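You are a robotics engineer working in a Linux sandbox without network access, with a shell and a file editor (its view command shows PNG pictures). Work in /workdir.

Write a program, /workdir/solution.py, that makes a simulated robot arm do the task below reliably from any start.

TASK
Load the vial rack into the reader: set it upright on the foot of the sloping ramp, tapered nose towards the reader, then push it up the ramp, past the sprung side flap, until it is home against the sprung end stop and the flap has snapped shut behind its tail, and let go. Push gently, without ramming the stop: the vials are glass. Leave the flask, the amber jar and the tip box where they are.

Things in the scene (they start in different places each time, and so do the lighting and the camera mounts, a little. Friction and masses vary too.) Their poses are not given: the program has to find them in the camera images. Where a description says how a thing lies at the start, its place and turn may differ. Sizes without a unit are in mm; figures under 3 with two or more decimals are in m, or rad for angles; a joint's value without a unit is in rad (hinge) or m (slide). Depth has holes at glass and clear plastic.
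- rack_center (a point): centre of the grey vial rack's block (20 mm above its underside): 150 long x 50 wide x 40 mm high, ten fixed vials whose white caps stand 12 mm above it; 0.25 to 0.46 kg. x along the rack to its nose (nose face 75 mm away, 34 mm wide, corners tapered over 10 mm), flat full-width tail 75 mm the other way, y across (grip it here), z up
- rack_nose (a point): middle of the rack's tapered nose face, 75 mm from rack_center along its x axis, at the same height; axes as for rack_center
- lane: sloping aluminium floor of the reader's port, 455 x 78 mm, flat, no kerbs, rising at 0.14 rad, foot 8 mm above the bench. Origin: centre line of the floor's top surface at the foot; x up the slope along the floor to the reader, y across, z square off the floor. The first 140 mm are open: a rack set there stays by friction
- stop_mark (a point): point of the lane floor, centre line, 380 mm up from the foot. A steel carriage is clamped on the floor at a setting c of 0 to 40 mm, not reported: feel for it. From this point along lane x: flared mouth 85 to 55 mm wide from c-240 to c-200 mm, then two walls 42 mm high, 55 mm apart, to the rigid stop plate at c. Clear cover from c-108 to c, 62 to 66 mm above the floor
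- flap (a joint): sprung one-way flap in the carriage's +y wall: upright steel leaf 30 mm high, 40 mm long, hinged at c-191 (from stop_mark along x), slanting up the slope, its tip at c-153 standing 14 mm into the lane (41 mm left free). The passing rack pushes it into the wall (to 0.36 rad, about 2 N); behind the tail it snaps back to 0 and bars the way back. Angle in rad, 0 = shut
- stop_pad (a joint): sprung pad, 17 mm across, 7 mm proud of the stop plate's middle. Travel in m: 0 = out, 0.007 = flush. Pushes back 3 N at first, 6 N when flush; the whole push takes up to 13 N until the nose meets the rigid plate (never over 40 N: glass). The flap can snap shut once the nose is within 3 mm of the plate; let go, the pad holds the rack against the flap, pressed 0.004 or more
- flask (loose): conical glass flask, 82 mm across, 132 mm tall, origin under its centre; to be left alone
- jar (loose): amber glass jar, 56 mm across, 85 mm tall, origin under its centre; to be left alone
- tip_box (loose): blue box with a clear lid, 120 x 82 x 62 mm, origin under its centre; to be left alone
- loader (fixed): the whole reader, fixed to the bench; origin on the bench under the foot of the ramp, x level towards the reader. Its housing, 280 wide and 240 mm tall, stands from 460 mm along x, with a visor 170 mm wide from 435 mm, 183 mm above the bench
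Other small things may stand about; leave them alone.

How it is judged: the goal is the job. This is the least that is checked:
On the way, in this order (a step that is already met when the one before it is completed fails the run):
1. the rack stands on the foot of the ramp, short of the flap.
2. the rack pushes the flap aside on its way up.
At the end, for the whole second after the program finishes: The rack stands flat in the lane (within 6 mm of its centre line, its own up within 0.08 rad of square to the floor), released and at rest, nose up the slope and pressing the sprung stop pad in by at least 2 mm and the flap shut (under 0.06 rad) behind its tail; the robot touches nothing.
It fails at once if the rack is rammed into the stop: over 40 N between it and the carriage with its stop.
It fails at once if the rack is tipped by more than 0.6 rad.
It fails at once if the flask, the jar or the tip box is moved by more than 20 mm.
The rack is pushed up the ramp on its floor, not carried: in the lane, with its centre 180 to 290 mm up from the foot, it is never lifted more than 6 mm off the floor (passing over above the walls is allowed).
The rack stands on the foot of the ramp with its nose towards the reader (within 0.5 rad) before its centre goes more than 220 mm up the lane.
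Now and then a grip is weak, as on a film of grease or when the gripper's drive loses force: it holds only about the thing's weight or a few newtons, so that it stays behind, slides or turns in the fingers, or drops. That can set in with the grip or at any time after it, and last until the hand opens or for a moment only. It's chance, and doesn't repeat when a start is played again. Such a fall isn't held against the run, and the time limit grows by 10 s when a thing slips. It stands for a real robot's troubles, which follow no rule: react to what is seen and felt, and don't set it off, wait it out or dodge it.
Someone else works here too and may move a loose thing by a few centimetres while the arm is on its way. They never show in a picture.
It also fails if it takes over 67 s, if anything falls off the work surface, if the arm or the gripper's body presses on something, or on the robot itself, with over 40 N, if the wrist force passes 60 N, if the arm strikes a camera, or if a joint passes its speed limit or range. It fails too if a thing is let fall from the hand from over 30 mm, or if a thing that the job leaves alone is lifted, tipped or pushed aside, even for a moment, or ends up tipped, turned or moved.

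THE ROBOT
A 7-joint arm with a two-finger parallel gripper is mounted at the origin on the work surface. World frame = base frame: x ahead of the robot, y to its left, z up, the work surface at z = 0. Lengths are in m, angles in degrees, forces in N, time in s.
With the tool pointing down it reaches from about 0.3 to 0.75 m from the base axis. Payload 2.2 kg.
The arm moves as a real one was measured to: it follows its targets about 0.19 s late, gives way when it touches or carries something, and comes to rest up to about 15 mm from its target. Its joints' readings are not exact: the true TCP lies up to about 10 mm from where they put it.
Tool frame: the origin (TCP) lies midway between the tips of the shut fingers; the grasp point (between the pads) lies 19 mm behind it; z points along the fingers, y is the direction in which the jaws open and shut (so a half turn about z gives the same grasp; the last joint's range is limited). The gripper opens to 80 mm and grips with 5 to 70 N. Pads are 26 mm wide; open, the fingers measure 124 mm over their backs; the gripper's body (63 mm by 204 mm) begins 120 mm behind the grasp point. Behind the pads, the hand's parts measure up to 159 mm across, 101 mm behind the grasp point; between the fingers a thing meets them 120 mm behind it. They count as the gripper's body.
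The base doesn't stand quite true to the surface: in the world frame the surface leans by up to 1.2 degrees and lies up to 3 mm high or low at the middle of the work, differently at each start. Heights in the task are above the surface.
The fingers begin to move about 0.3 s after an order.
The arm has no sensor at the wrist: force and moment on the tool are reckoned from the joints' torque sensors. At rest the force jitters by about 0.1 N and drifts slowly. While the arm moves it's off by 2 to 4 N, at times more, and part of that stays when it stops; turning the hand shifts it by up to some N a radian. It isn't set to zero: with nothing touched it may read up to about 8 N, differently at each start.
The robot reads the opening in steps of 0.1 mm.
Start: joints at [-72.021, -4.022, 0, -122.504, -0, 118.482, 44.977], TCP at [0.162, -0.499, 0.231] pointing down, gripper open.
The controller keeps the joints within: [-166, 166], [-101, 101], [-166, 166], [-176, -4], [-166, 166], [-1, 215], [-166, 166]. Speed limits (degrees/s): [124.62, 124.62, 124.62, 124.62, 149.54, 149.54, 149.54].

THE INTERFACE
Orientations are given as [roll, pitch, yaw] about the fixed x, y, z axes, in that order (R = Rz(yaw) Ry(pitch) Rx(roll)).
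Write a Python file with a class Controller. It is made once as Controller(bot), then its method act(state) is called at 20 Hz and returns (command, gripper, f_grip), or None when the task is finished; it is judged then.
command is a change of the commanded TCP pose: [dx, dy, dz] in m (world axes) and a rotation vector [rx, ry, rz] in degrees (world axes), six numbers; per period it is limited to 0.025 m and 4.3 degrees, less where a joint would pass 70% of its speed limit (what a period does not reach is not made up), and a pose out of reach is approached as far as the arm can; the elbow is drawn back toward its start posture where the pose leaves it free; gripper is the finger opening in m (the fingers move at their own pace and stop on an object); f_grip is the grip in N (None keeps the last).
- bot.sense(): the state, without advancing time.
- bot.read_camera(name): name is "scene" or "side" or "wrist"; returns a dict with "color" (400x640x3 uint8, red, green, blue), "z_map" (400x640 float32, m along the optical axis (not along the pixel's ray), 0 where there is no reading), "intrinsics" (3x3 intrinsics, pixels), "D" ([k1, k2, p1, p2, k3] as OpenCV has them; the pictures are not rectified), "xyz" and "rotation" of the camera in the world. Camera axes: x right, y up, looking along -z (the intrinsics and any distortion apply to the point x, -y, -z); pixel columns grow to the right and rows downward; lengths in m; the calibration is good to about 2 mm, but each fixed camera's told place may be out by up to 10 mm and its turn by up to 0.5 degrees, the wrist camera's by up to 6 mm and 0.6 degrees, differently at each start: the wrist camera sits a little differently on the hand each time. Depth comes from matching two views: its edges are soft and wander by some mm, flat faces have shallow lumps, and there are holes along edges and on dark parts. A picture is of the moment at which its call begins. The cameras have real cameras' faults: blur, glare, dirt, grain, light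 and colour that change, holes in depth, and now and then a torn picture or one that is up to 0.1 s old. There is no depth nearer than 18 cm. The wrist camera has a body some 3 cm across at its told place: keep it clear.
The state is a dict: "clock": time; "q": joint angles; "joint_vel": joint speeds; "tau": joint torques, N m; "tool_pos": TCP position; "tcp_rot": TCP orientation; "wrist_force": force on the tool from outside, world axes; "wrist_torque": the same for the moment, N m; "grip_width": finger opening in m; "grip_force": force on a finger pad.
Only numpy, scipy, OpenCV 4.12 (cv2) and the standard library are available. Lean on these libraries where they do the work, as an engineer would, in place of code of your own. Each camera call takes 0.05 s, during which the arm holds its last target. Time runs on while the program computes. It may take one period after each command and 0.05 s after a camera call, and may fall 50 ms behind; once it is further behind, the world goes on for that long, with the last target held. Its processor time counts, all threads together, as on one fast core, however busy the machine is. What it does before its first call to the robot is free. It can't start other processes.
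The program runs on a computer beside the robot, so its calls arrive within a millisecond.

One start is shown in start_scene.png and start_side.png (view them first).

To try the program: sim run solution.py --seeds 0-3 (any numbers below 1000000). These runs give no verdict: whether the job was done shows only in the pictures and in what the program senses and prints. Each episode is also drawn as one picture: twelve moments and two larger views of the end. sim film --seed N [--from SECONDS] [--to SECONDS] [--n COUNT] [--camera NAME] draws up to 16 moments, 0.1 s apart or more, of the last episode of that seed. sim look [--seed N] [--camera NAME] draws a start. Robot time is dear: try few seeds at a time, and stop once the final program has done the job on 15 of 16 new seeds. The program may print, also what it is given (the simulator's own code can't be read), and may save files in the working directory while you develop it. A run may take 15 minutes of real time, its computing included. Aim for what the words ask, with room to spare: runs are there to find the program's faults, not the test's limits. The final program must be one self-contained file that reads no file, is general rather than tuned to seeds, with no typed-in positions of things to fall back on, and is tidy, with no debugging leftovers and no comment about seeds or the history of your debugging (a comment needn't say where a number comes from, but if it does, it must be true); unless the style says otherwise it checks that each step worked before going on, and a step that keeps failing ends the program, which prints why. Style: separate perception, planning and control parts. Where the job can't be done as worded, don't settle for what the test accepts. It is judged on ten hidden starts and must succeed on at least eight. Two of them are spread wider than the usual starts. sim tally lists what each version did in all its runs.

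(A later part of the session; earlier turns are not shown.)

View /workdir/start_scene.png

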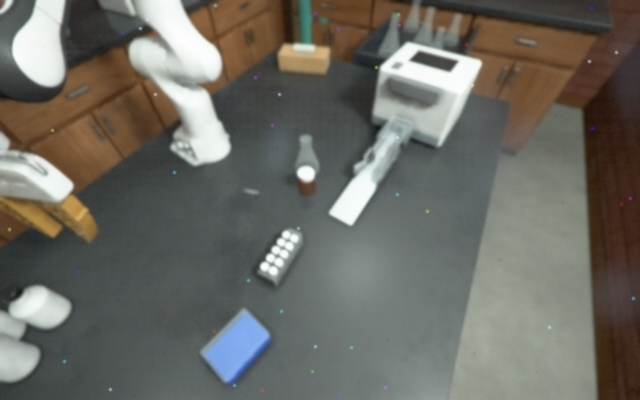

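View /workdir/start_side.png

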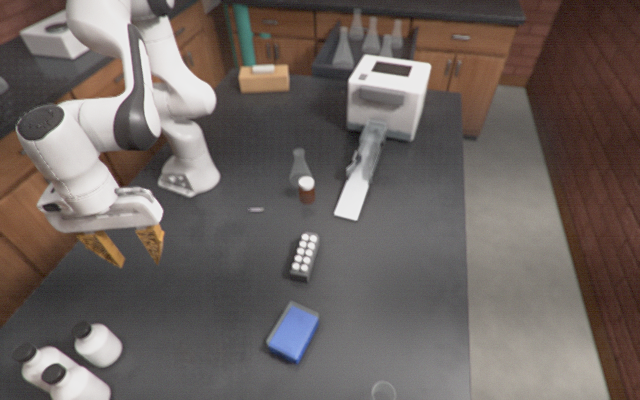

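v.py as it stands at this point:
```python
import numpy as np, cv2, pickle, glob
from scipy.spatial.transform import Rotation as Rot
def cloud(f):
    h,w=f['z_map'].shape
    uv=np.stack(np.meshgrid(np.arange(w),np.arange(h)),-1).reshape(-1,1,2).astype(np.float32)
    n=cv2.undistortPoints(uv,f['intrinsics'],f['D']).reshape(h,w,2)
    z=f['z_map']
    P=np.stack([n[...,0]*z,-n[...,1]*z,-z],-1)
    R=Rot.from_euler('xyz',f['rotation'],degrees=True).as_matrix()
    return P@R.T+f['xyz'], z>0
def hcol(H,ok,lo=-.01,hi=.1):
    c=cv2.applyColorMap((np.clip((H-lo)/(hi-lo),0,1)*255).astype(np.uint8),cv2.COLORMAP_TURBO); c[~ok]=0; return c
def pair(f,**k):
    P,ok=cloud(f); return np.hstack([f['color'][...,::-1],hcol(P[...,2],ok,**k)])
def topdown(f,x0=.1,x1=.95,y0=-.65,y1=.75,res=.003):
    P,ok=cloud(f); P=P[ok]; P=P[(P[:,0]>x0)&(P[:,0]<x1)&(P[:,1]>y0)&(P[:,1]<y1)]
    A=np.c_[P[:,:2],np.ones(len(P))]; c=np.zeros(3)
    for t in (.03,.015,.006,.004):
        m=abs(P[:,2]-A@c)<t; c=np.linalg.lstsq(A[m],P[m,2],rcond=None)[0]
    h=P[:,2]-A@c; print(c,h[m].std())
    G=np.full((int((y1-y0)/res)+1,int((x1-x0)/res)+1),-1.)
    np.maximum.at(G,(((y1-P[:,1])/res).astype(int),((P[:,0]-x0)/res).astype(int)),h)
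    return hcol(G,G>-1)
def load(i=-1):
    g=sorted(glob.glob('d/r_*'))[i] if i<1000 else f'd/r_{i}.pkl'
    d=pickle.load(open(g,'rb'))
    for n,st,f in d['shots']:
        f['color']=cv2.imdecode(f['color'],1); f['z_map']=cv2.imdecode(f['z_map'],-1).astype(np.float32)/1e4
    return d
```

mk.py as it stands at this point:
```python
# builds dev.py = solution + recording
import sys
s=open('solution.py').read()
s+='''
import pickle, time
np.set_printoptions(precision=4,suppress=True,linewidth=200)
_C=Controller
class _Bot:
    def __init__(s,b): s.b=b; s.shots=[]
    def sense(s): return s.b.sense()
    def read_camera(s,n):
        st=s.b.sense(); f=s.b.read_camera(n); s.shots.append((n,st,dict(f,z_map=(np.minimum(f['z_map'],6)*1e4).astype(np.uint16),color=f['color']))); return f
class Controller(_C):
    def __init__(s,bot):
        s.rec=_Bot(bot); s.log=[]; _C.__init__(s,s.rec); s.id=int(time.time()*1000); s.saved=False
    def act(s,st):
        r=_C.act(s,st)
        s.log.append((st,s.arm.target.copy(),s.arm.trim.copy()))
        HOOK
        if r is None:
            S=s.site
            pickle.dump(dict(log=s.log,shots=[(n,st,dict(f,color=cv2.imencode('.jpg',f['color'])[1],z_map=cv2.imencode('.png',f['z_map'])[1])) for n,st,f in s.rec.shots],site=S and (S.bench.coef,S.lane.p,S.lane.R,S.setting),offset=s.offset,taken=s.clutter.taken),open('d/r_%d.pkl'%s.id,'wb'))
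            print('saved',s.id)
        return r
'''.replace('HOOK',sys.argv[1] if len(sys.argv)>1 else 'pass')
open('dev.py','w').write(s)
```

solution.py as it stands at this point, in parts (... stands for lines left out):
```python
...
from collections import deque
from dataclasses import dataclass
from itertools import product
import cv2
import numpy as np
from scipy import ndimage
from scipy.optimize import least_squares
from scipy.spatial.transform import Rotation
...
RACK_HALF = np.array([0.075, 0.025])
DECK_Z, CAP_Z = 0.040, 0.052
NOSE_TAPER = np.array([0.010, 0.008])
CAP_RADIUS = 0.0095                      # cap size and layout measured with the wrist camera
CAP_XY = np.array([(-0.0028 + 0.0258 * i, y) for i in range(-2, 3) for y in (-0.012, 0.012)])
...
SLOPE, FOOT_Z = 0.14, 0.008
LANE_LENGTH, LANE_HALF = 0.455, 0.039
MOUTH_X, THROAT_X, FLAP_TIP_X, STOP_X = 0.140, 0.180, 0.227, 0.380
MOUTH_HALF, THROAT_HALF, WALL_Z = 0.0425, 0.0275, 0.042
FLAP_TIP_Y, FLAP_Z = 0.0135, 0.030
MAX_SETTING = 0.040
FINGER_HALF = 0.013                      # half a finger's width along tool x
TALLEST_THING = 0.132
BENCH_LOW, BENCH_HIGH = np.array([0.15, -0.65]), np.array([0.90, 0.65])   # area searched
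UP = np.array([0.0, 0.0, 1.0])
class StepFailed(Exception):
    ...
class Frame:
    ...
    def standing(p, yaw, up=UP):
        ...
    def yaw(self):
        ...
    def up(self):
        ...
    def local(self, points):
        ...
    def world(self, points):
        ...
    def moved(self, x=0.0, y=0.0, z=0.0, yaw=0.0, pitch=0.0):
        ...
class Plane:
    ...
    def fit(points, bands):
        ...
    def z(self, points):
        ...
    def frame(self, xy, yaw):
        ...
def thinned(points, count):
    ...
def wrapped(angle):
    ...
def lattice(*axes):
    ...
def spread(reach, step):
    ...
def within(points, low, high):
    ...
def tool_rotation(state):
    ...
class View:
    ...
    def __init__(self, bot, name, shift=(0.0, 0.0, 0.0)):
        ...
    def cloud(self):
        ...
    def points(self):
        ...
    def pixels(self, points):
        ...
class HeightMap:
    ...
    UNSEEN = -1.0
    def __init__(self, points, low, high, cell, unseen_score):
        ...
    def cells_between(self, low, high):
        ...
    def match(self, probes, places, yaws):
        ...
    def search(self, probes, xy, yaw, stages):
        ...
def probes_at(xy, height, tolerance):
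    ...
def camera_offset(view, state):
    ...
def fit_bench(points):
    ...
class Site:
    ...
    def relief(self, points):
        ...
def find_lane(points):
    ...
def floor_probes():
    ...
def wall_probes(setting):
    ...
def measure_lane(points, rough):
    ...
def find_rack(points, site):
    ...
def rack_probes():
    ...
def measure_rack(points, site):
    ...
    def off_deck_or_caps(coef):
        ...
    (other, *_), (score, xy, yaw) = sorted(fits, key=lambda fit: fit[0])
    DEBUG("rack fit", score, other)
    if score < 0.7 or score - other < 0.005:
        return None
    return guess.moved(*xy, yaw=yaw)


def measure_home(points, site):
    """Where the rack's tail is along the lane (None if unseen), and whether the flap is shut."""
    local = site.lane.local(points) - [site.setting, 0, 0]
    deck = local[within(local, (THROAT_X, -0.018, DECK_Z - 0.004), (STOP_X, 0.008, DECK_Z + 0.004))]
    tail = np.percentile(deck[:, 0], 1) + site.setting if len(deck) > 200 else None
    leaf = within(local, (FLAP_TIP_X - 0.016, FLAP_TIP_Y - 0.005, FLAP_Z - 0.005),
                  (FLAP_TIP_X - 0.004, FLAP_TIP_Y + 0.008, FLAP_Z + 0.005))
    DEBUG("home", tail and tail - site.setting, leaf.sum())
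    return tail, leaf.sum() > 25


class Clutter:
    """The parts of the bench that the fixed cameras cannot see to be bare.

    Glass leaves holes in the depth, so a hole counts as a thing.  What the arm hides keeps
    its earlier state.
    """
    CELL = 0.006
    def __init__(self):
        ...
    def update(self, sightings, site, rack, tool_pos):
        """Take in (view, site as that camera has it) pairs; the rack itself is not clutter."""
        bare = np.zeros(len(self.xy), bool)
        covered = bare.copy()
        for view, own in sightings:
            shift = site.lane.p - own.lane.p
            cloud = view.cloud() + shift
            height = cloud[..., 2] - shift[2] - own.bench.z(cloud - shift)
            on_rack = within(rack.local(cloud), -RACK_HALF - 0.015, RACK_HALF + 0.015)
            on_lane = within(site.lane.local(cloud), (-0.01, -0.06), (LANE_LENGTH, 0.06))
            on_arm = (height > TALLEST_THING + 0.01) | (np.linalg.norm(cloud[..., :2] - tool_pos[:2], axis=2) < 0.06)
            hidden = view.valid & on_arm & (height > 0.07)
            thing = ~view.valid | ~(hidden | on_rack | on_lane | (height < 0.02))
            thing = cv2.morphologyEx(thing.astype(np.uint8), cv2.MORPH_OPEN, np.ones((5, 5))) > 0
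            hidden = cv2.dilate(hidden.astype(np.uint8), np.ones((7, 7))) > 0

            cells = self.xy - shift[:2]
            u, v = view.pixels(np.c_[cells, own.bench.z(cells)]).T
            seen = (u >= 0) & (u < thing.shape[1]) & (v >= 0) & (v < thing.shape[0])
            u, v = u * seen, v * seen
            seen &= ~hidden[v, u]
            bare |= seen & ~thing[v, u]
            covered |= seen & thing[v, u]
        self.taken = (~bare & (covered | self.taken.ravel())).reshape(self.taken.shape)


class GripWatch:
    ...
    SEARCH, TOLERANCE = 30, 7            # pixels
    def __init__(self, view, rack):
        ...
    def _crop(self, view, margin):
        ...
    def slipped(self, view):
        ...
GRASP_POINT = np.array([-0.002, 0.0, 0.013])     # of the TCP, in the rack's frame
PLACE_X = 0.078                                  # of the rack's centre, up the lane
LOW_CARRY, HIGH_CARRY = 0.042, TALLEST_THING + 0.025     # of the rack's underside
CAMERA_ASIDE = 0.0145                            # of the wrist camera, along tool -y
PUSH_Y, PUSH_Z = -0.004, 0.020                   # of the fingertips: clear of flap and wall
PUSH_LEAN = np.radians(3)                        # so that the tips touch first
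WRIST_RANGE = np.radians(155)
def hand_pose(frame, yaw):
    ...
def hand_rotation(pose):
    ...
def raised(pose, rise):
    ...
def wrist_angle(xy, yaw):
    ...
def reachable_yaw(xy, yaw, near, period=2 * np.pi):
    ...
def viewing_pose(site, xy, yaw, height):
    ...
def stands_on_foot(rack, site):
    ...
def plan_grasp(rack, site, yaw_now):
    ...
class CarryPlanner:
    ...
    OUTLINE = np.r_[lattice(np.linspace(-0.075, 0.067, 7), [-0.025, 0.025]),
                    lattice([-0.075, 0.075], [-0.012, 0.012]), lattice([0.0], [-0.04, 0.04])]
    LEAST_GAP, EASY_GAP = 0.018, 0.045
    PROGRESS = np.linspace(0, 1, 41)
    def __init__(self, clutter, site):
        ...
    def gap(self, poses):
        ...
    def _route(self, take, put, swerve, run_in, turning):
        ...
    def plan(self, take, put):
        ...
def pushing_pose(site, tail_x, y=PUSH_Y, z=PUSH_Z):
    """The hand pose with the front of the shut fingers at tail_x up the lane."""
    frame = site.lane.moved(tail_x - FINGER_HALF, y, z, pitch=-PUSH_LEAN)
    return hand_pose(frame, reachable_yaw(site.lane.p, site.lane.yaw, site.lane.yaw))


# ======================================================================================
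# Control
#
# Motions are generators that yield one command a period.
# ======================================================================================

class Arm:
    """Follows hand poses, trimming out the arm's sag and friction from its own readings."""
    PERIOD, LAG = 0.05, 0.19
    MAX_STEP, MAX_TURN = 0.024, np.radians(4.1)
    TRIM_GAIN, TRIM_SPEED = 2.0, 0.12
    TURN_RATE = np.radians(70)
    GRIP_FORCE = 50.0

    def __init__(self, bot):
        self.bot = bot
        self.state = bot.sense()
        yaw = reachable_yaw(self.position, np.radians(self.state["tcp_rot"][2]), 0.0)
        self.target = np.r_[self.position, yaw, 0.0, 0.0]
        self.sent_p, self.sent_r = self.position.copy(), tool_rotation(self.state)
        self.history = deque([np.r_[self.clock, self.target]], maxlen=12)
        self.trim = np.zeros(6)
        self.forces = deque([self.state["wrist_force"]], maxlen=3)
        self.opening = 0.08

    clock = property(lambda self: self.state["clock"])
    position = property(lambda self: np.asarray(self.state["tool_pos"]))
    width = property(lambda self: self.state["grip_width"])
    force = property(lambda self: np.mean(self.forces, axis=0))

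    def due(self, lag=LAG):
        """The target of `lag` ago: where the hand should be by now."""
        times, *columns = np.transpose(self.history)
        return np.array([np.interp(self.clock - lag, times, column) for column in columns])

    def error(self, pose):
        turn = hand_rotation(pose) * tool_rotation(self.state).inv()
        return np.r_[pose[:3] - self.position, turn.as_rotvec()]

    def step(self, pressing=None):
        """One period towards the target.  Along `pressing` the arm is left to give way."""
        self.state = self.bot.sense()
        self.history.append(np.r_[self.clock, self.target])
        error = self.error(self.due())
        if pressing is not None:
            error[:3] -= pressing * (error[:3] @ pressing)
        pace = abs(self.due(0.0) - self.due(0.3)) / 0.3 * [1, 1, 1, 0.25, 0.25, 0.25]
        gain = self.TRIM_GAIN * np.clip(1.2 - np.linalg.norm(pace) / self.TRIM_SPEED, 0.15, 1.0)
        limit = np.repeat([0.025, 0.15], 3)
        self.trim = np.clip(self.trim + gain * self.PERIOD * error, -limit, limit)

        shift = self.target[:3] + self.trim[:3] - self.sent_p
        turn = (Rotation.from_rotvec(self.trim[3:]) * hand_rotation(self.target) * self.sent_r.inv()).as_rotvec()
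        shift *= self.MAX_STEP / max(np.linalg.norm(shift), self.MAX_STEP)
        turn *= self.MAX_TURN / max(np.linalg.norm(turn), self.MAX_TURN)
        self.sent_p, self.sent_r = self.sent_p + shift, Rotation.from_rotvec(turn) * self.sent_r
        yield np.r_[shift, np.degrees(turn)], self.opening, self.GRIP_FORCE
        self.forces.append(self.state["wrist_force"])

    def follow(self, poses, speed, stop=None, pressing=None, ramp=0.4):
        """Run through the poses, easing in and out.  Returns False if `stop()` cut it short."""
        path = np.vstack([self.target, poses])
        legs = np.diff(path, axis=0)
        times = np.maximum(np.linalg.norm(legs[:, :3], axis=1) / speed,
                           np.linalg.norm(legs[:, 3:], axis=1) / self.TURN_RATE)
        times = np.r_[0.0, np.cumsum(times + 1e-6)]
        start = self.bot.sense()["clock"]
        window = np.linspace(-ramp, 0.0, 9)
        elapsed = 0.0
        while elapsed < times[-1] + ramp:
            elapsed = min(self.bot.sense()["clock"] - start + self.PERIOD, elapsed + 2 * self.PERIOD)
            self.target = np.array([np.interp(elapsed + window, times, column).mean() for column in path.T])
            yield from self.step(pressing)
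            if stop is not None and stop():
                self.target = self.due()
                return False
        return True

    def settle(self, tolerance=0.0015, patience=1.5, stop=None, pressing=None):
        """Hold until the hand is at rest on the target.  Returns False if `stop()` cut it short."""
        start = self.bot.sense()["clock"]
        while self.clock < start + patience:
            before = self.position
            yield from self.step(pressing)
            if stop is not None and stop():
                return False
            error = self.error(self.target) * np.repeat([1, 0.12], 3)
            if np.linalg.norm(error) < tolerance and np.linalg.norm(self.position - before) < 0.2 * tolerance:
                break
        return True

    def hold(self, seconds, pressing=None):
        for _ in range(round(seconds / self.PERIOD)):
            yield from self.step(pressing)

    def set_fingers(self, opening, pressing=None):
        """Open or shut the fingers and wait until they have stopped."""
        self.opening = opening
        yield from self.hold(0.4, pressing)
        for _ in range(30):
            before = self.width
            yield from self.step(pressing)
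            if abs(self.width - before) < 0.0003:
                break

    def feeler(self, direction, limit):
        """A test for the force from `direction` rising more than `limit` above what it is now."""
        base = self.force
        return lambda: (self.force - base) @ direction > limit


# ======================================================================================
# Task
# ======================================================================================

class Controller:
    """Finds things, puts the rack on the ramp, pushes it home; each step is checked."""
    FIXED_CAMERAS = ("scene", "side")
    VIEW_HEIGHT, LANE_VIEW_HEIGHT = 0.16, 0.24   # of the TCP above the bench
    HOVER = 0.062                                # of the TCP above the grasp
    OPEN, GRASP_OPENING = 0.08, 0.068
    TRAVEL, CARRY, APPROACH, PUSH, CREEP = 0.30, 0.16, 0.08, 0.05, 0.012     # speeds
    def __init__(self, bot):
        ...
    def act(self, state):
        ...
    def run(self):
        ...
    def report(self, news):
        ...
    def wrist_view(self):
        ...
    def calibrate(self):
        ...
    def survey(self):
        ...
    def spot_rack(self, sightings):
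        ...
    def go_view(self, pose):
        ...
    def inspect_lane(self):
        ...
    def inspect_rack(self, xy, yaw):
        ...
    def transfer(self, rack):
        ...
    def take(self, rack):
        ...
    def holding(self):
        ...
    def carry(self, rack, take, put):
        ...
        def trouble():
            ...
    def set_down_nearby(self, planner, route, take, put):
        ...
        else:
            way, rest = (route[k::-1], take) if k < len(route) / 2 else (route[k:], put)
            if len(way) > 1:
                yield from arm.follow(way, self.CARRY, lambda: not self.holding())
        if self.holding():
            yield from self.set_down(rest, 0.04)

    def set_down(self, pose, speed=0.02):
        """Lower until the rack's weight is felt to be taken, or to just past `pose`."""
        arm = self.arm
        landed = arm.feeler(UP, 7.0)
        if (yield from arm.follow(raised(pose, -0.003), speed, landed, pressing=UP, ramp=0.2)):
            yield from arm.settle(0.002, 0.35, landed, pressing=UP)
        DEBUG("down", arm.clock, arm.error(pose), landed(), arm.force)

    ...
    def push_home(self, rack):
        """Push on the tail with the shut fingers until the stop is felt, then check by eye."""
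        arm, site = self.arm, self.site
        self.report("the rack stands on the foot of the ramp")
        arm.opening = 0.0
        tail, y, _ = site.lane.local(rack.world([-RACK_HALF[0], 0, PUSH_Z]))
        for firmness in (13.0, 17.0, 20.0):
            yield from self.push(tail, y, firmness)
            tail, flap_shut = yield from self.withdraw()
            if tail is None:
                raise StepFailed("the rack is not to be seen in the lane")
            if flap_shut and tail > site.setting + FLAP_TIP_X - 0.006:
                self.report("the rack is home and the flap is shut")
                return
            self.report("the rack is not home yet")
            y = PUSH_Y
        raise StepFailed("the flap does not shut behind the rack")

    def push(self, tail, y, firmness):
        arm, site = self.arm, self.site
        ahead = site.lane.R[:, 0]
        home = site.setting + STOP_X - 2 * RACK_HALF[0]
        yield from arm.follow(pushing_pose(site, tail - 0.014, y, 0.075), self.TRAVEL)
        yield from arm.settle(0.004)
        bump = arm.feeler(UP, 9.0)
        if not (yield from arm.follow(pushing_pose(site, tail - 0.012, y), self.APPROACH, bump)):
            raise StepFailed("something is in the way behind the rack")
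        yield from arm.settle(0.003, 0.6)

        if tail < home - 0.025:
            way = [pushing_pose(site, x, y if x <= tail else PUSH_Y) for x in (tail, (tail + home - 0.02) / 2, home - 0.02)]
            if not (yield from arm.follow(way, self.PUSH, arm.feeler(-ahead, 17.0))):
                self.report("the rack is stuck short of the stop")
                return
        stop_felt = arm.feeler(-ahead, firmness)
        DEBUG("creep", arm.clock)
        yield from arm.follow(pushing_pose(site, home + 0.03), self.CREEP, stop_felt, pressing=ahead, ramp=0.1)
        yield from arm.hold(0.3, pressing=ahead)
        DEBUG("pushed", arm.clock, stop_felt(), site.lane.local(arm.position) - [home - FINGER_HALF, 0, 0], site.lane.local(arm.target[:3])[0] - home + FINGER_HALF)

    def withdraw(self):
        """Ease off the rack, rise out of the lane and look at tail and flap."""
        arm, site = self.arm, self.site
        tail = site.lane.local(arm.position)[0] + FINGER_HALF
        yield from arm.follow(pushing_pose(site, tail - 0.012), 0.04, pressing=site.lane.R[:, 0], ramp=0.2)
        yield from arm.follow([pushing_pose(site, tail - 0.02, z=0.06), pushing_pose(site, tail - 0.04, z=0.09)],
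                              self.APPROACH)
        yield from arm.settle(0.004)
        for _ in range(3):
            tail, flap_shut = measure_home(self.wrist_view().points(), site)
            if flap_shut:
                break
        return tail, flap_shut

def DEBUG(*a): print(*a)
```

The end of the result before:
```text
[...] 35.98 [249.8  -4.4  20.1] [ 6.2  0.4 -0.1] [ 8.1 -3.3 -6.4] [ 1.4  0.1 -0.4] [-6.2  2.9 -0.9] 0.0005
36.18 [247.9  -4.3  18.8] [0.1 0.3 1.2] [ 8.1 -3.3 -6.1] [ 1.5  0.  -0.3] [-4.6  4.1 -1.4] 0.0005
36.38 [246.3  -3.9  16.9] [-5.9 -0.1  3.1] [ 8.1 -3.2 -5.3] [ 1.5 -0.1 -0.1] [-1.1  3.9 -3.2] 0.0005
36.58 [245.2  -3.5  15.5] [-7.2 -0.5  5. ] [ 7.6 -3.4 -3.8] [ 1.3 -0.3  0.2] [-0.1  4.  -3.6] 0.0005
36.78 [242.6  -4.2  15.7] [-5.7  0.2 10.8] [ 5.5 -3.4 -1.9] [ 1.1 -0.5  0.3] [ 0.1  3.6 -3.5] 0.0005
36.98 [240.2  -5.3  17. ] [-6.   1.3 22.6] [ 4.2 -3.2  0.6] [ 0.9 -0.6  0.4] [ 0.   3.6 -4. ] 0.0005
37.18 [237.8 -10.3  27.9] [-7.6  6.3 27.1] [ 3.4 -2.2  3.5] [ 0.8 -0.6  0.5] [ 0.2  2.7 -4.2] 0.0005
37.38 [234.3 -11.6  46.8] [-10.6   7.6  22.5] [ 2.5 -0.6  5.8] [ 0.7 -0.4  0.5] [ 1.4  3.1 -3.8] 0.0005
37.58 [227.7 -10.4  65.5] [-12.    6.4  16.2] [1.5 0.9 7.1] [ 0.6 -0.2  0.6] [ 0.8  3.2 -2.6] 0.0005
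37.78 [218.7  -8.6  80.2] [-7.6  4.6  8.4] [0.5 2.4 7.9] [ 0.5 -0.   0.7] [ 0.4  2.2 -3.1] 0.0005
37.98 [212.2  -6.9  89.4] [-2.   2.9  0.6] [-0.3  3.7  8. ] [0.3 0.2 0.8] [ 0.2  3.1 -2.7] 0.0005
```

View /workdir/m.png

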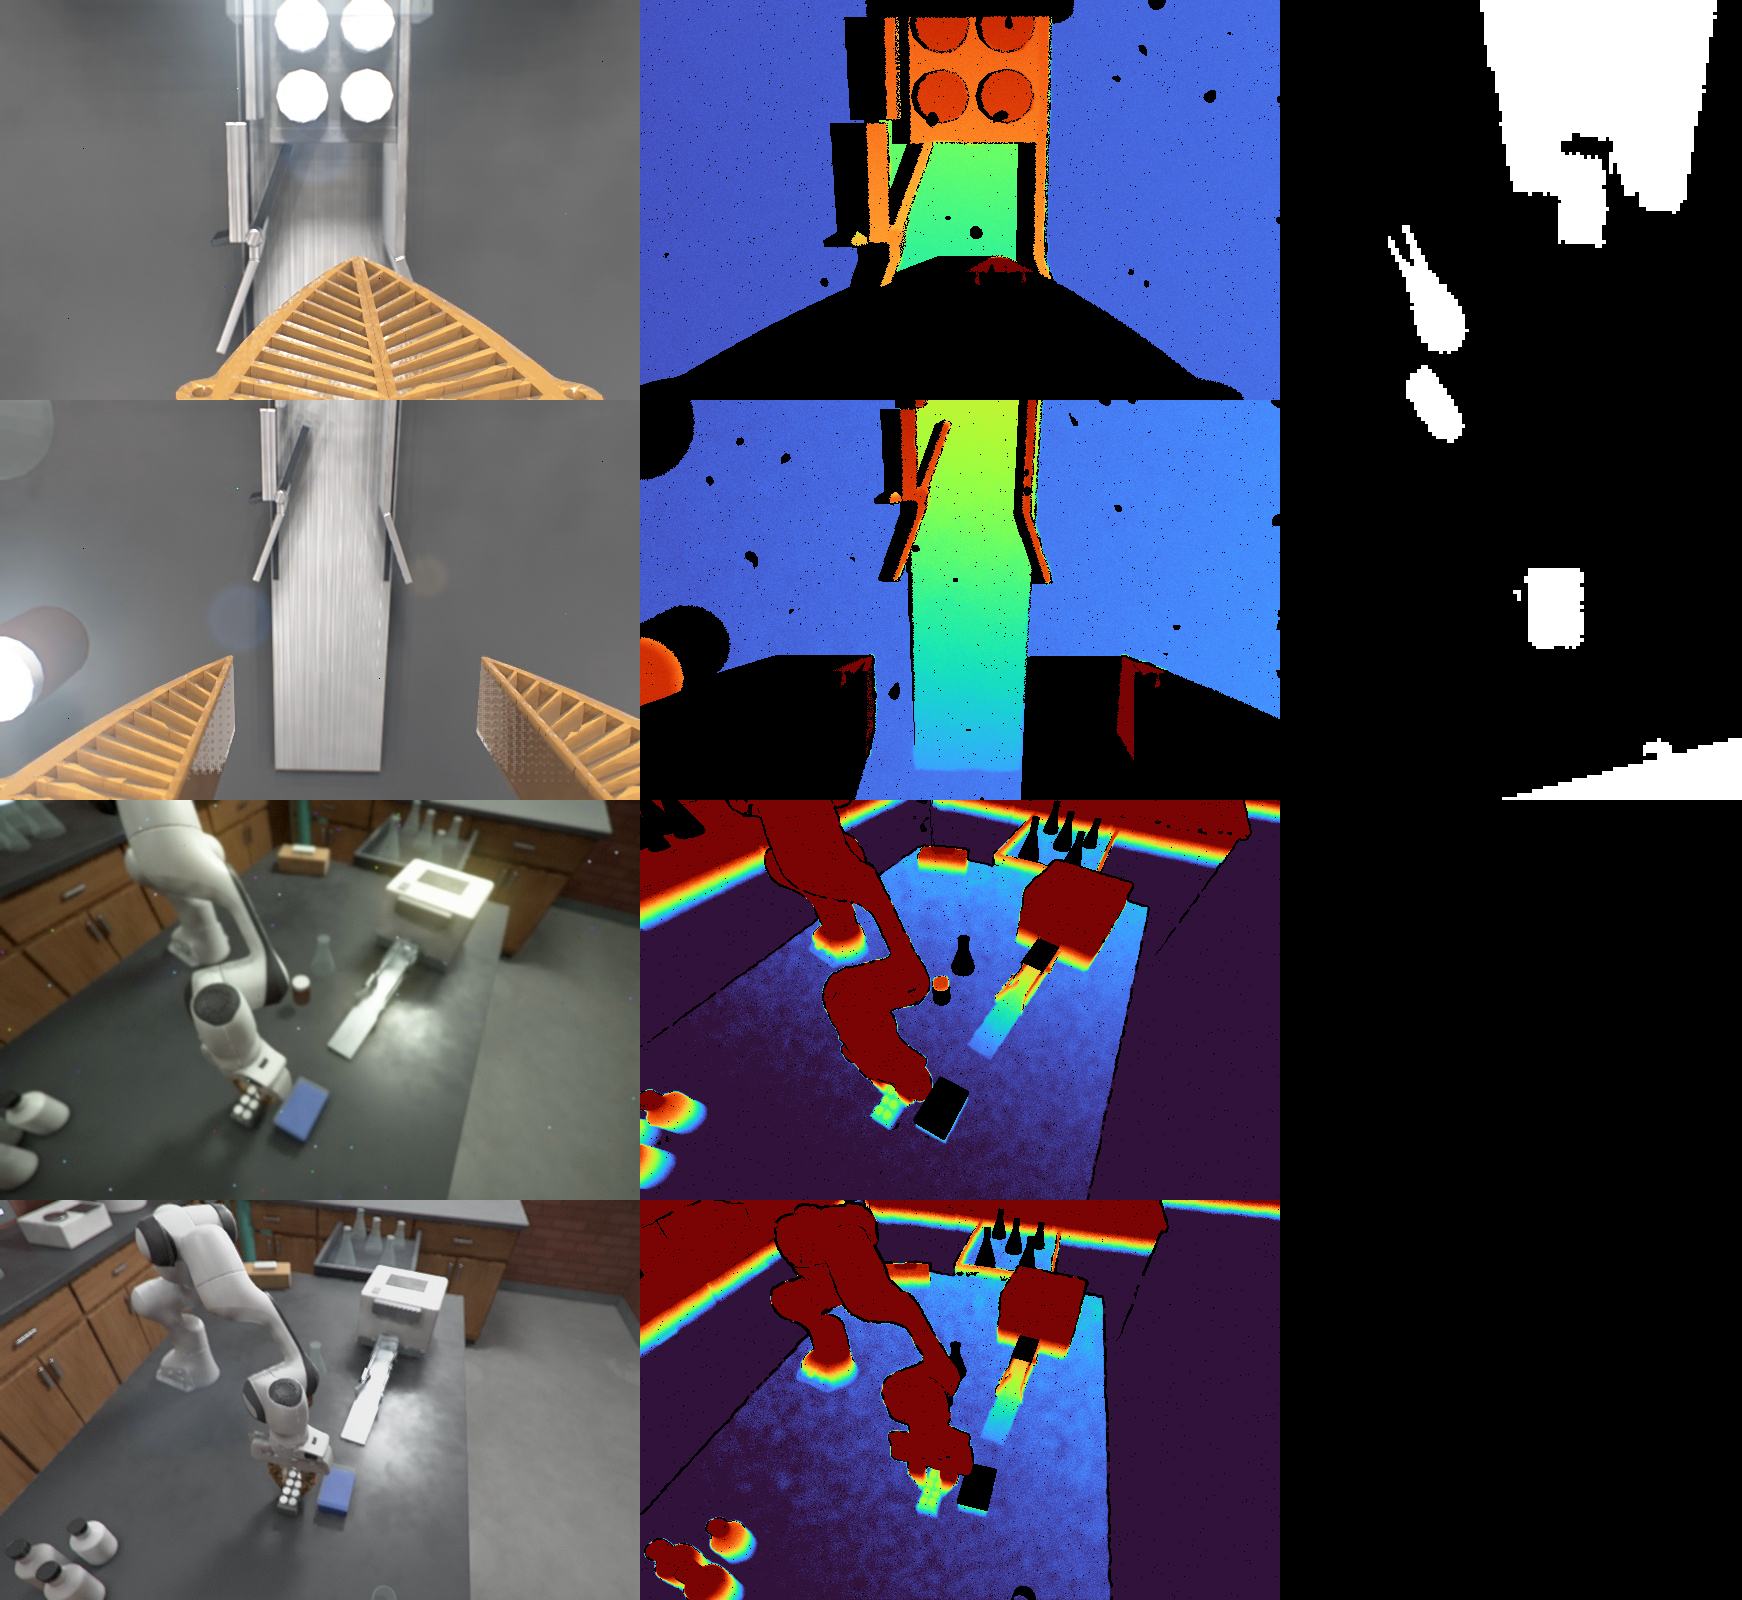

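```bash
cd /workdir; cat > b.py <<'E'
from solution import *
from v import hcol,load
import sys
class B:
    def __init__(s,f): s.f=f
    def read_camera(s,n): return s.f
def wv(x,d): return View(B(x[2]),'wrist',-tool_rotation(x[1]).apply(d['offset']))
if __name__=='__main__':
  ims=[]
  for a in sys.argv[1:]:
    d=load(int(a)); b,p,R,c=d['site']; S=Site(Plane(b),Frame(p,R),c)
    w=[x for x in d['shots'] if x[0]=='wrist']
    for x in (w[3],w[-1]):
        L=S.lane.local(wv(x,d).points()); L=L[L[:,2]<.06]
        G=HeightMap(L,(-.02,-.055),(.31,.055),.001,0).heights
        im=cv2.resize(hcol(G,G>-1,-.02,.055),None,fx=4,fy=4,interpolation=0)
        f=lambda x,y:(int((y+.056)*4000),int((x+.021)*4000))
        for sg in (1,-1):
            cv2.polylines(im,[np.array([f(.14+c,sg*.0425),f(.18+c,sg*.0275),f(.3,sg*.0275)]),np.array([f(0,0),f(0,sg*.039),f(.13,sg*.039)]),np.array([f(.189+c,.0275),f(.227+c,.0135),f(.227+c,-.0275)])],False,(255,255,255))
        ims.append(im)
  cv2.imwrite('m.png',np.hstack(ims))
E
python3 b.py -1
```

View /workdir/m.png

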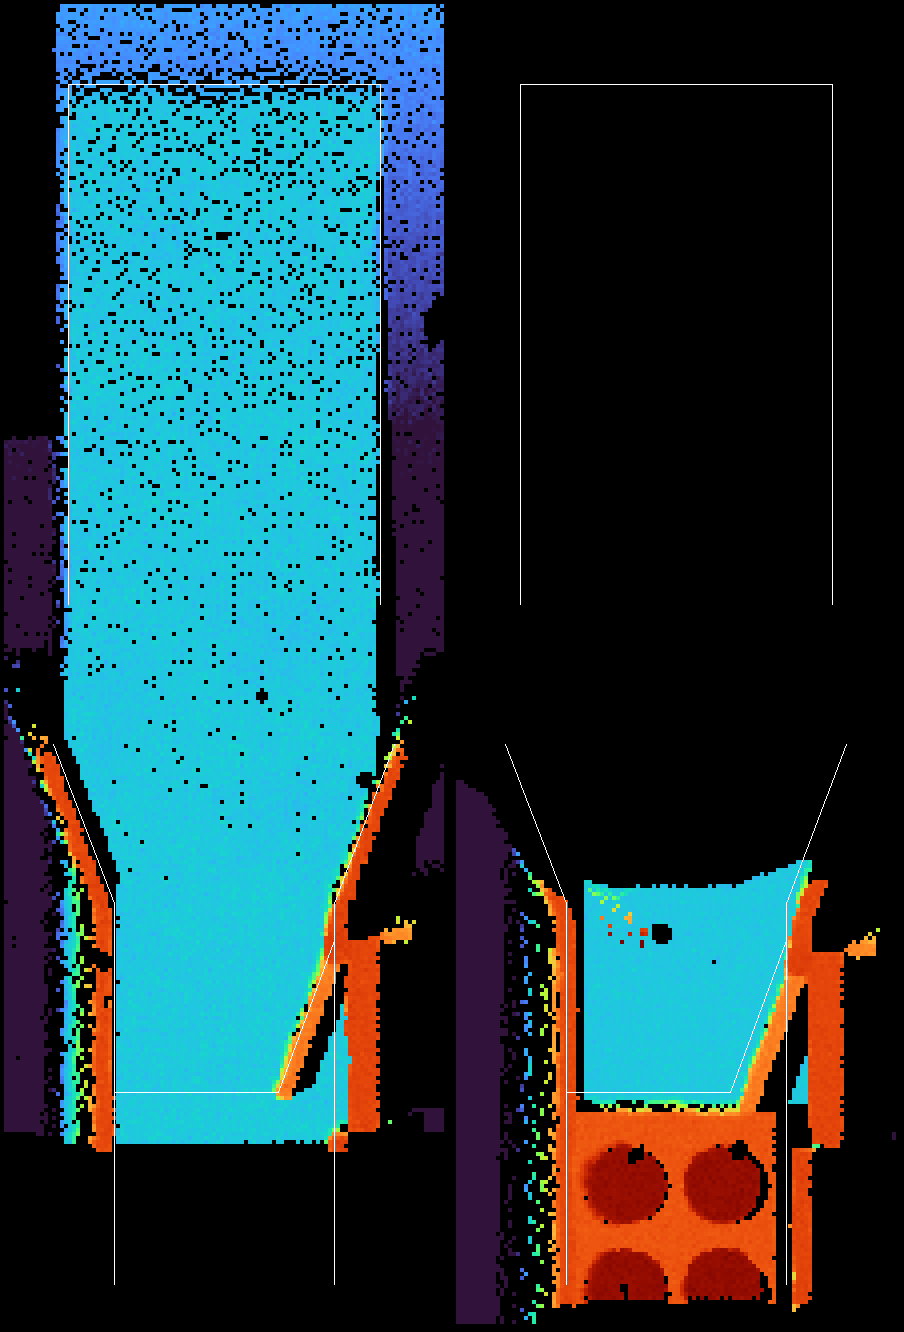

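```bash
cd /workdir; python3 - <<'E'
s=open('solution.py').read()
def rep(a,b):
    global s
    assert s.count(a)==1,(a,s.count(a)); s=s.replace(a,b)
a=s.index("def measure_home"); b=s.index("class Clutter")
s=s[:a]+'''def measure_home(view, site):
    """Where the rack's tail is along the lane (None if unseen), and whether the flap is behind it."""
    local = site.lane.local(view.cloud())

    def solid(low, high):
        return local[ndimage.binary_opening(view.valid & within(local, low, high))]

    caps = solid((0.0, -0.03, CAP_Z - 0.005), (LANE_LENGTH, 0.03, CAP_Z + 0.006))
    if len(caps) < 500:
        return None, False
    middle = np.percentile(caps[:, 1], [2, 98]).mean()
    tail = np.percentile(caps[:, 0], 0.5) - (RACK_HALF[0] + CAP_XY[0, 0] - CAP_RADIUS)
    leaf = solid((tail - 0.016, middle + FLAP_TIP_Y - 0.005, FLAP_Z - 0.006),
                 (tail - 0.004, middle + FLAP_TIP_Y + 0.008, FLAP_Z + 0.006))
    DEBUG("home", tail - site.setting, middle, np.median(caps[:, 2]), len(leaf))
    return tail, len(leaf) > 30


'''+s[b:]
rep('''            on_arm = (height > TALLEST_THING + 0.01) | (np.linalg.norm(cloud[..., :2] - tool_pos[:2], axis=2) < 0.06)
            hidden = view.valid & on_arm & (height > 0.07)
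''','''            by_hand = np.linalg.norm(cloud[..., :2] - tool_pos[:2], axis=2) < 0.07
            hidden = view.valid & (height > np.where(by_hand & ~on_rack, 0.02, TALLEST_THING))
''')
rep("measure_home(self.wrist_view().points(), site)","measure_home(self.wrist_view(), site)")
rep("flap_shut and tail > site.setting + FLAP_TIP_X - 0.006","flap_shut and abs(tail - site.setting - FLAP_TIP_X) < 0.015")
rep('''        gain = self.TRIM_GAIN * np.clip(1.2 - np.linalg.norm(pace) / self.TRIM_SPEED, 0.15, 1.0)
''','''        error *= np.clip(1.5 - np.linalg.norm(pace) / self.TRIM_SPEED, 0.2, 1.0)
''')
rep("self.trim + gain * self.PERIOD * error, -limit, limit)\n","self.trim + self.TRIM_RATE * self.PERIOD * error, -limit, limit)\n        trim = self.trim + self.TRIM_GAIN * error\n")
rep("self.target[:3] + self.trim[:3]","self.target[:3] + trim[:3]")
rep("Rotation.from_rotvec(self.trim[3:])","Rotation.from_rotvec(trim[3:])")
rep("TRIM_GAIN, TRIM_SPEED = 2.0, 0.12","TRIM_GAIN, TRIM_RATE = 0.7, 2.5      # proportional and integral\n    TRIM_SPEED = 0.12                    # trimming fades at speed, where the lag is less sure")
rep("landed = arm.feeler(UP, 7.0)","landed = arm.feeler(UP, 5.5)")
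rep("raised(pose, -0.003)","raised(pose, -0.006)")
rep("speed=0.02)","speed=0.025)")
rep("(13.0, 17.0, 20.0)","(10.5, 14.0, 18.0)")
rep("home + 0.03), self.CREEP","home + 0.07), self.CREEP")
rep("0.05, 0.012 ","0.05, 0.018 ")
rep("home - 0.02) / 2, home - 0.02)]","home) / 2, home - 0.015)]")
rep("tail - 0.012), 0.04, pressing","tail - 0.012), 0.06, pressing")
open('solution.py','w').write(s)
E
python3 mk.py; sim run dev.py --seeds 6-11
```

```text
seed 6: ran (53.49 s, 0.44 s of it while the program computed)
  peaks (forces smoothed over 0.04 s; joint_speed as a share of its limit): {'wrist_N': 18.45, 'joint_speed': 0.4}
  printed:
    offset [-0.0004  0.0007 -0.007 ]
    lane fit 0.7946646809577942 0.8694471716880798
      4.4 s  lane measured, carriage set at 37 mm
    rack fit 0.8176210522651672 0.7890823483467102
    rack 6.95 [ 0.4547 -0.2581  0.0044] 91.9969261166051 in lane [-0.014   0.1912 -0.0094] 4.370685534233858
    rack fit 0.7858895063400269 0.7534793615341187
    hover 8.7 [ 0.001   0.0033 -0.0004] 0.40087988711539124
    at grasp 10.1 [ 0.0012 -0.0001  0.0014 -0.     -0.0006 -0.0001]
    gripped 10.7 [ 0.0006  0.      0.0013  0.0008  0.0008 -0.0003] 0.047874 49.980186223983765
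    carry [0.09  0.085 0.072 0.055 0.043 0.044 0.047 0.051 0.062 0.062 0.05 ] 0.0416848190674208 0.2169892940302998
    carried 15.6 True [-0.0023  0.0002  0.0015 -0.001   0.0007 -0.0035] 0.047874 49.97390404343605 [ 0.6182 -0.2282 -3.7924]
    down 16.75 [ 0.0012  0.0001  0.0008 -0.0023 -0.0043 -0.0027] False [-5.6995 -4.0275 -2.9143]
    rack fit 0.8075229525566101 0.7783535122871399
    rack 19.25 [ 0.6488 -0.1801  0.0207] 87.16867400052246 in lane [ 0.0733  0.0005 -0.002 ] -0.45756658184878135
     19.2 s  the rack stands on the foot of the ramp
    creep 28.25
    pushed 31.6 False [ 0.0109 -0.004   0.0207] 0.036479989098355134
    home 0.23224862428233586 -0.001923660694273268 0.05226011206221292 27
    home 0.23204786156444687 -0.0019256886363262955 0.05227601822438352 18
    home 0.23226358178832676 -0.0019327897882628203 0.05229544851258864 17
     34.0 s  the rack is not home yet
    creep 36.2
    pushed 39.9 True [ 0.0109 -0.0047  0.0194] 0.04804356874485431
    home 0.2319392594961502 -0.000920387341862788 0.05222896854361021 30
    home 0.23187907485420214 -0.0009754735614629501 0.052312698378740134 10
    home 0.23181800108710135 -0.0009838747640890187 0.05228564515241505 20
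     42.5 s  the rack is not home yet
    creep 44.65
    pushed 49.1 False [ 0.0111 -0.0048  0.0196] 0.06109798508550822
    home 0.23170253773686186 0.00031254388900205793 0.05227433584684143 48
     51.9 s  the rack is home and the flap is shut
    saved 1799221166720
seed 7: ran (39.44 s, 0.44 s of it while the program computed)
  peaks (forces smoothed over 0.04 s; joint_speed as a share of its limit): {'wrist_N': 14.39, 'joint_speed': 0.34}
  printed:
    offset [ 0.0002 -0.0027 -0.0046]
    lane fit 0.7512685060501099 0.6504652500152588
      4.5 s  lane measured, carriage set at 11 mm
    rack fit 0.8303993940353394 0.7869373559951782
    rack 7.25 [ 0.4292 -0.4394 -0.0014] 108.4061535703397 in lane [-0.3352  0.1285  0.0297] 23.88648151543991
    rack fit 0.791985034942627 0.7585679888725281
    hover 9.75 [ 0.0014  0.0023 -0.0009] -0.39920403341925403
    at grasp 11.4 [ 0.0005 -0.001  -0.0004  0.0006  0.0022  0.0007]
    gripped 12.0 [-0.     -0.0001  0.0002  0.0016  0.0017 -0.0002] 0.047874 49.984885454177856
    carry [0.029 0.063 0.055 0.042 0.001 0.    0.    0.009 0.065 0.049 0.028] 0.0 inf
    carried 20.35 True [-0.0006  0.0002  0.0024 -0.0014  0.0003  0.0003] 0.047874 49.97946918010712 [-0.7353  0.9327 -5.703 ]
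    down 21.5 [ 0.0011  0.0003  0.0024  0.     -0.0002  0.0002] False [-4.6546 -4.5032 -4.3033]
    rack fit 0.8153373003005981 0.7796263098716736
    rack 24.1 [ 0.5975 -0.0433  0.0236] 85.40469440458591 in lane [ 0.0748 -0.0006 -0.0023] 0.8850223496861291
     24.1 s  the rack stands on the foot of the ramp
    creep 32.2
    pushed 35.5 False [ 0.0105 -0.004   0.0211] 0.03557998928894342
    home 0.2310798019858265 0.0005986815408341051 0.05146459540601468 67
     37.9 s  the rack is home and the flap is shut
    saved 1799221166789
seed 8: ran (36.81 s, 0.56 s of it while the program computed)
  peaks (forces smoothed over 0.04 s; joint_speed as a share of its limit): {'wrist_N': 13.59, 'joint_speed': 0.34}; upsets: ['rack was moved 16 mm at 6.7 s']
  printed:
    offset [-0.0015 -0.0028 -0.0045]
    lane fit 0.7949909567832947 0.8605181574821472
      4.7 s  lane measured, carriage set at 33 mm
    rack fit 0.8329042196273804 0.8055087327957153
    rack 7.4417 [ 0.3338 -0.3975  0.0034] 39.9797176987579 in lane [-0.1891  0.2713  0.0133] -54.57847484508955
    rack fit 0.7815731167793274 0.753368616104126
    hover 9.1917 [ 0.0028  0.0032 -0.0002] -0.39299127485973395
    at grasp 10.8417 [ 0.0014 -0.0002  0.0012  0.0031 -0.0027 -0.0022]
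    gripped 11.4417 [ 0.0005 -0.0001  0.0009  0.0022 -0.     -0.0008] 0.047874 49.95037704706192
    carry [0.09  0.072 0.057 0.055 0.045 0.05  0.051 0.087 0.075 0.059 0.046] 0.04086705671076356 0.3796312980496922
    watch 0.8 [ 0 -1]
    watch 0.77 [ 0 -2]
    watch 0.76 [ 0 -2]
    watch 0.79 [ 0 -2]
    watch 0.79 [ 0 -2]
    carried 17.2917 True [-0.0028  0.0011  0.002  -0.0013 -0.0007  0.003 ] 0.047874 49.94269788265228 [-1.0321  5.5806 -3.2169]
    down 18.4417 [ 0.0017  0.0003 -0.0004 -0.0009 -0.0045  0.0001] False [ 8.4088  8.9395 -1.5737]
    rack fit 0.8095797300338745 0.7760593891143799
    rack 20.9917 [ 0.5827 -0.1114  0.02  ] 95.24058298321071 in lane [ 0.0764  0.0005 -0.002 ] 0.6823904393632546
     21.0 s  the rack stands on the foot of the ramp
    creep 29.8417
    pushed 32.9417 True [ 0.0086 -0.0037  0.0201] 0.031979990051296245
    home 0.23004112067207969 -0.0012680082031291187 0.051594592331292516 44
     35.3 s  the rack is home and the flap is shut
    saved 1799221166682
seed 9: ran (35.98 s, 0.48 s of it while the program computed)
  peaks (forces smoothed over 0.04 s; joint_speed as a share of its limit): {'wrist_N': 13.73, 'joint_speed': 0.37}; upsets: ['rack was moved 22 mm at 5.8 s']
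  printed:
    offset [ 0.0004  0.0014 -0.005 ]
    lane fit 0.8092305660247803 0.8542430400848389
      4.6 s  lane measured, carriage set at 27 mm
    rack fit 0.8286103010177612 0.7936840057373047
    rack 7.025 [ 0.4816 -0.1559  0.0016] 82.39987996939124 in lane [-0.0343  0.1826 -0.0044] -11.805235419652872
    rack fit 0.7797579169273376 0.7565580010414124
    hover 8.825 [-0.      0.0024 -0.0004] -0.3989127598568523
    at grasp 10.725 [ 0.001   0.0007  0.0015  0.0003 -0.0001 -0.0005]
    gripped 11.325 [ 0.0003  0.0003  0.0011  0.0004  0.0009 -0.0003] 0.047874 49.99495401978493
    carry [0.063 0.064 0.068 0.078 0.093 0.105 0.088 0.073 0.06  0.053 0.041] 0.04057696598791126 0.2189462731771395
    carried 16.2333 True [-0.0016  0.0002 -0.0003  0.0004  0.0014 -0.0051] 0.047874 49.987157732248306 [ 0.2676 -0.3838 -4.0627]
    down 17.4333 [ 0.0004 -0.0001  0.0028 -0.0024 -0.0043 -0.0024] False [-7.2473  0.6437 -5.5229]
    rack fit 0.8129845857620239 0.7802125215530396
    rack 20.0333 [ 0.6564 -0.0327  0.0176] 94.78148578909087 in lane [ 0.0769 -0.0008 -0.0012] 0.576370400046758
     20.0 s  the rack stands on the foot of the ramp
    creep 28.6333
    pushed 32.0333 False [ 0.0089 -0.0033  0.02  ] 0.03737998890776699
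    home 0.2309546078845822 -0.0006175500731990038 0.05122229488529068 52
     34.5 s  the rack is home and the flap is shut
    saved 1799221166548
seed 10: ran (35.88 s, 0.42 s of it while the program computed)
  peaks (forces smoothed over 0.04 s; joint_speed as a share of its limit): {'wrist_N': 13.51, 'joint_speed': 0.34}
  printed:
    offset [-0.0028 -0.0051 -0.0001]
    lane fit 0.7924571633338928 0.844650387763977
      4.4 s  lane measured, carriage set at 20 mm
    rack fit 0.8227881789207458 0.7855032086372375
    rack 6.6 [ 0.3844 -0.3559  0.0029] 79.59848801744297 in lane [-0.0681  0.2247 -0.0026] -4.21899583464046
    rack fit 0.7835451364517212 0.7595768570899963
    hover 8.75 [ 0.0014  0.0029 -0.0006] -0.0006407381704693628
    at grasp 10.15 [ 0.0004  0.      0.0009 -0.0009 -0.003  -0.0017]
    gripped 10.75 [-0.0002  0.0004  0.0009  0.0001 -0.0005 -0.0004] 0.047874 49.968601763248444
    carry [0.092 0.13  0.139 0.129 0.103 0.066 0.027 0.02  0.027 0.042 0.036] 0.018118846849777756 0.474877626182152
    carried 16.6 True [-0.0019  0.0004  0.0013 -0.0001  0.0002 -0.001 ] 0.047874 49.94647175073624 [ 1.5672 -0.9788 -7.235 ]
    down 17.75 [ 0.001  -0.0006  0.0007 -0.003  -0.0046  0.0012] False [ 4.4569  2.5998 -2.299 ]
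    rack fit 0.8134937286376953 0.7695695757865906
    rack 20.25 [ 0.6226 -0.2381  0.0195] 83.51454600034374 in lane [ 0.0756  0.0006 -0.0018] -0.30293785173969856
     20.2 s  the rack stands on the foot of the ramp
    creep 28.8583
    pushed 32.0083 False [ 0.0082 -0.0039  0.0206] 0.03287998986070799
    home 0.22940650074514016 -0.002264351308361846 0.051360922562688545 59
     34.4 s  the rack is home and the flap is shut
    saved 1799221235842
seed 11: ran (35.23 s, 0.43 s of it while the program computed)
  peaks (forces smoothed over 0.04 s; joint_speed as a share of its limit): {'wrist_N': 14.24, 'joint_speed': 0.58}
  printed:
    offset [-0.0049  0.0013 -0.0013]
    lane fit 0.805525541305542 0.8840981125831604
      4.3 s  lane measured, carriage set at 8 mm
    rack fit 0.8250173330307007 0.7849477529525757
    rack 6.5083 [ 0.4285 -0.3968  0.0007] 124.79772971707028 in lane [-0.1147  0.1021  0.0053] 43.377078700287704
    rack fit 0.7864535450935364 0.7497652173042297
    hover 8.8083 [ 0.001   0.0025 -0.0002] -0.4000928976243943
    at grasp 10.3583 [ 0.0012 -0.0014  0.0002 -0.      0.0009  0.0005]
    gripped 10.9583 [-0.0001 -0.0006  0.0003  0.0003  0.0023  0.0007] 0.047874 49.96898487210274
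    carry [0.03  0.053 0.068 0.078 0.076 0.057 0.039 0.024 0.029 0.036 0.027] 0.02383183519116377 0.3525731181733206
    watch 0.76 [ 0 -1]
    watch 0.8 [ 0 -1]
    watch 0.78 [ 0 -1]
    watch 0.79 [ 0 -1]
    carried 16.0583 True [-0.0001 -0.0006  0.0017 -0.0027 -0.0021 -0.0042] 0.047874 49.954694509506226 [ 2.4782 -2.0893 -4.1857]
    down 17.2083 [ 0.0007  0.0008  0.0013 -0.      0.0002 -0.0019] False [-0.8547  4.5956 -4.555 ]
    rack fit 0.808218240737915 0.7745425701141357
    rack 19.8083 [ 0.5575 -0.227   0.0181] 81.41719699023272 in lane [ 0.0733  0.     -0.0015] -0.0034540265498390573
     19.8 s  the rack stands on the foot of the ramp
    creep 28.2583
    pushed 31.3583 False [ 0.0076 -0.0037  0.0202] 0.03197999005129627
    home 0.22937905325484442 -0.0004380119870930066 0.05168283577475304 53
     33.8 s  the rack is home and the flap is shut
    saved 1799221242880
seed 6 drawn, picture: /workdir/pics/film_12_6.png
seed 7 drawn, picture: /workdir/pics/film_12_7.png
seed 8 drawn, picture: /workdir/pics/film_12_8.png
seed 9 drawn, picture: /workdir/pics/film_12_9.png
seed 10 drawn, picture: /workdir/pics/film_12_10.png
seed 11 drawn, picture: /workdir/pics/film_12_11.png
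6 run
```

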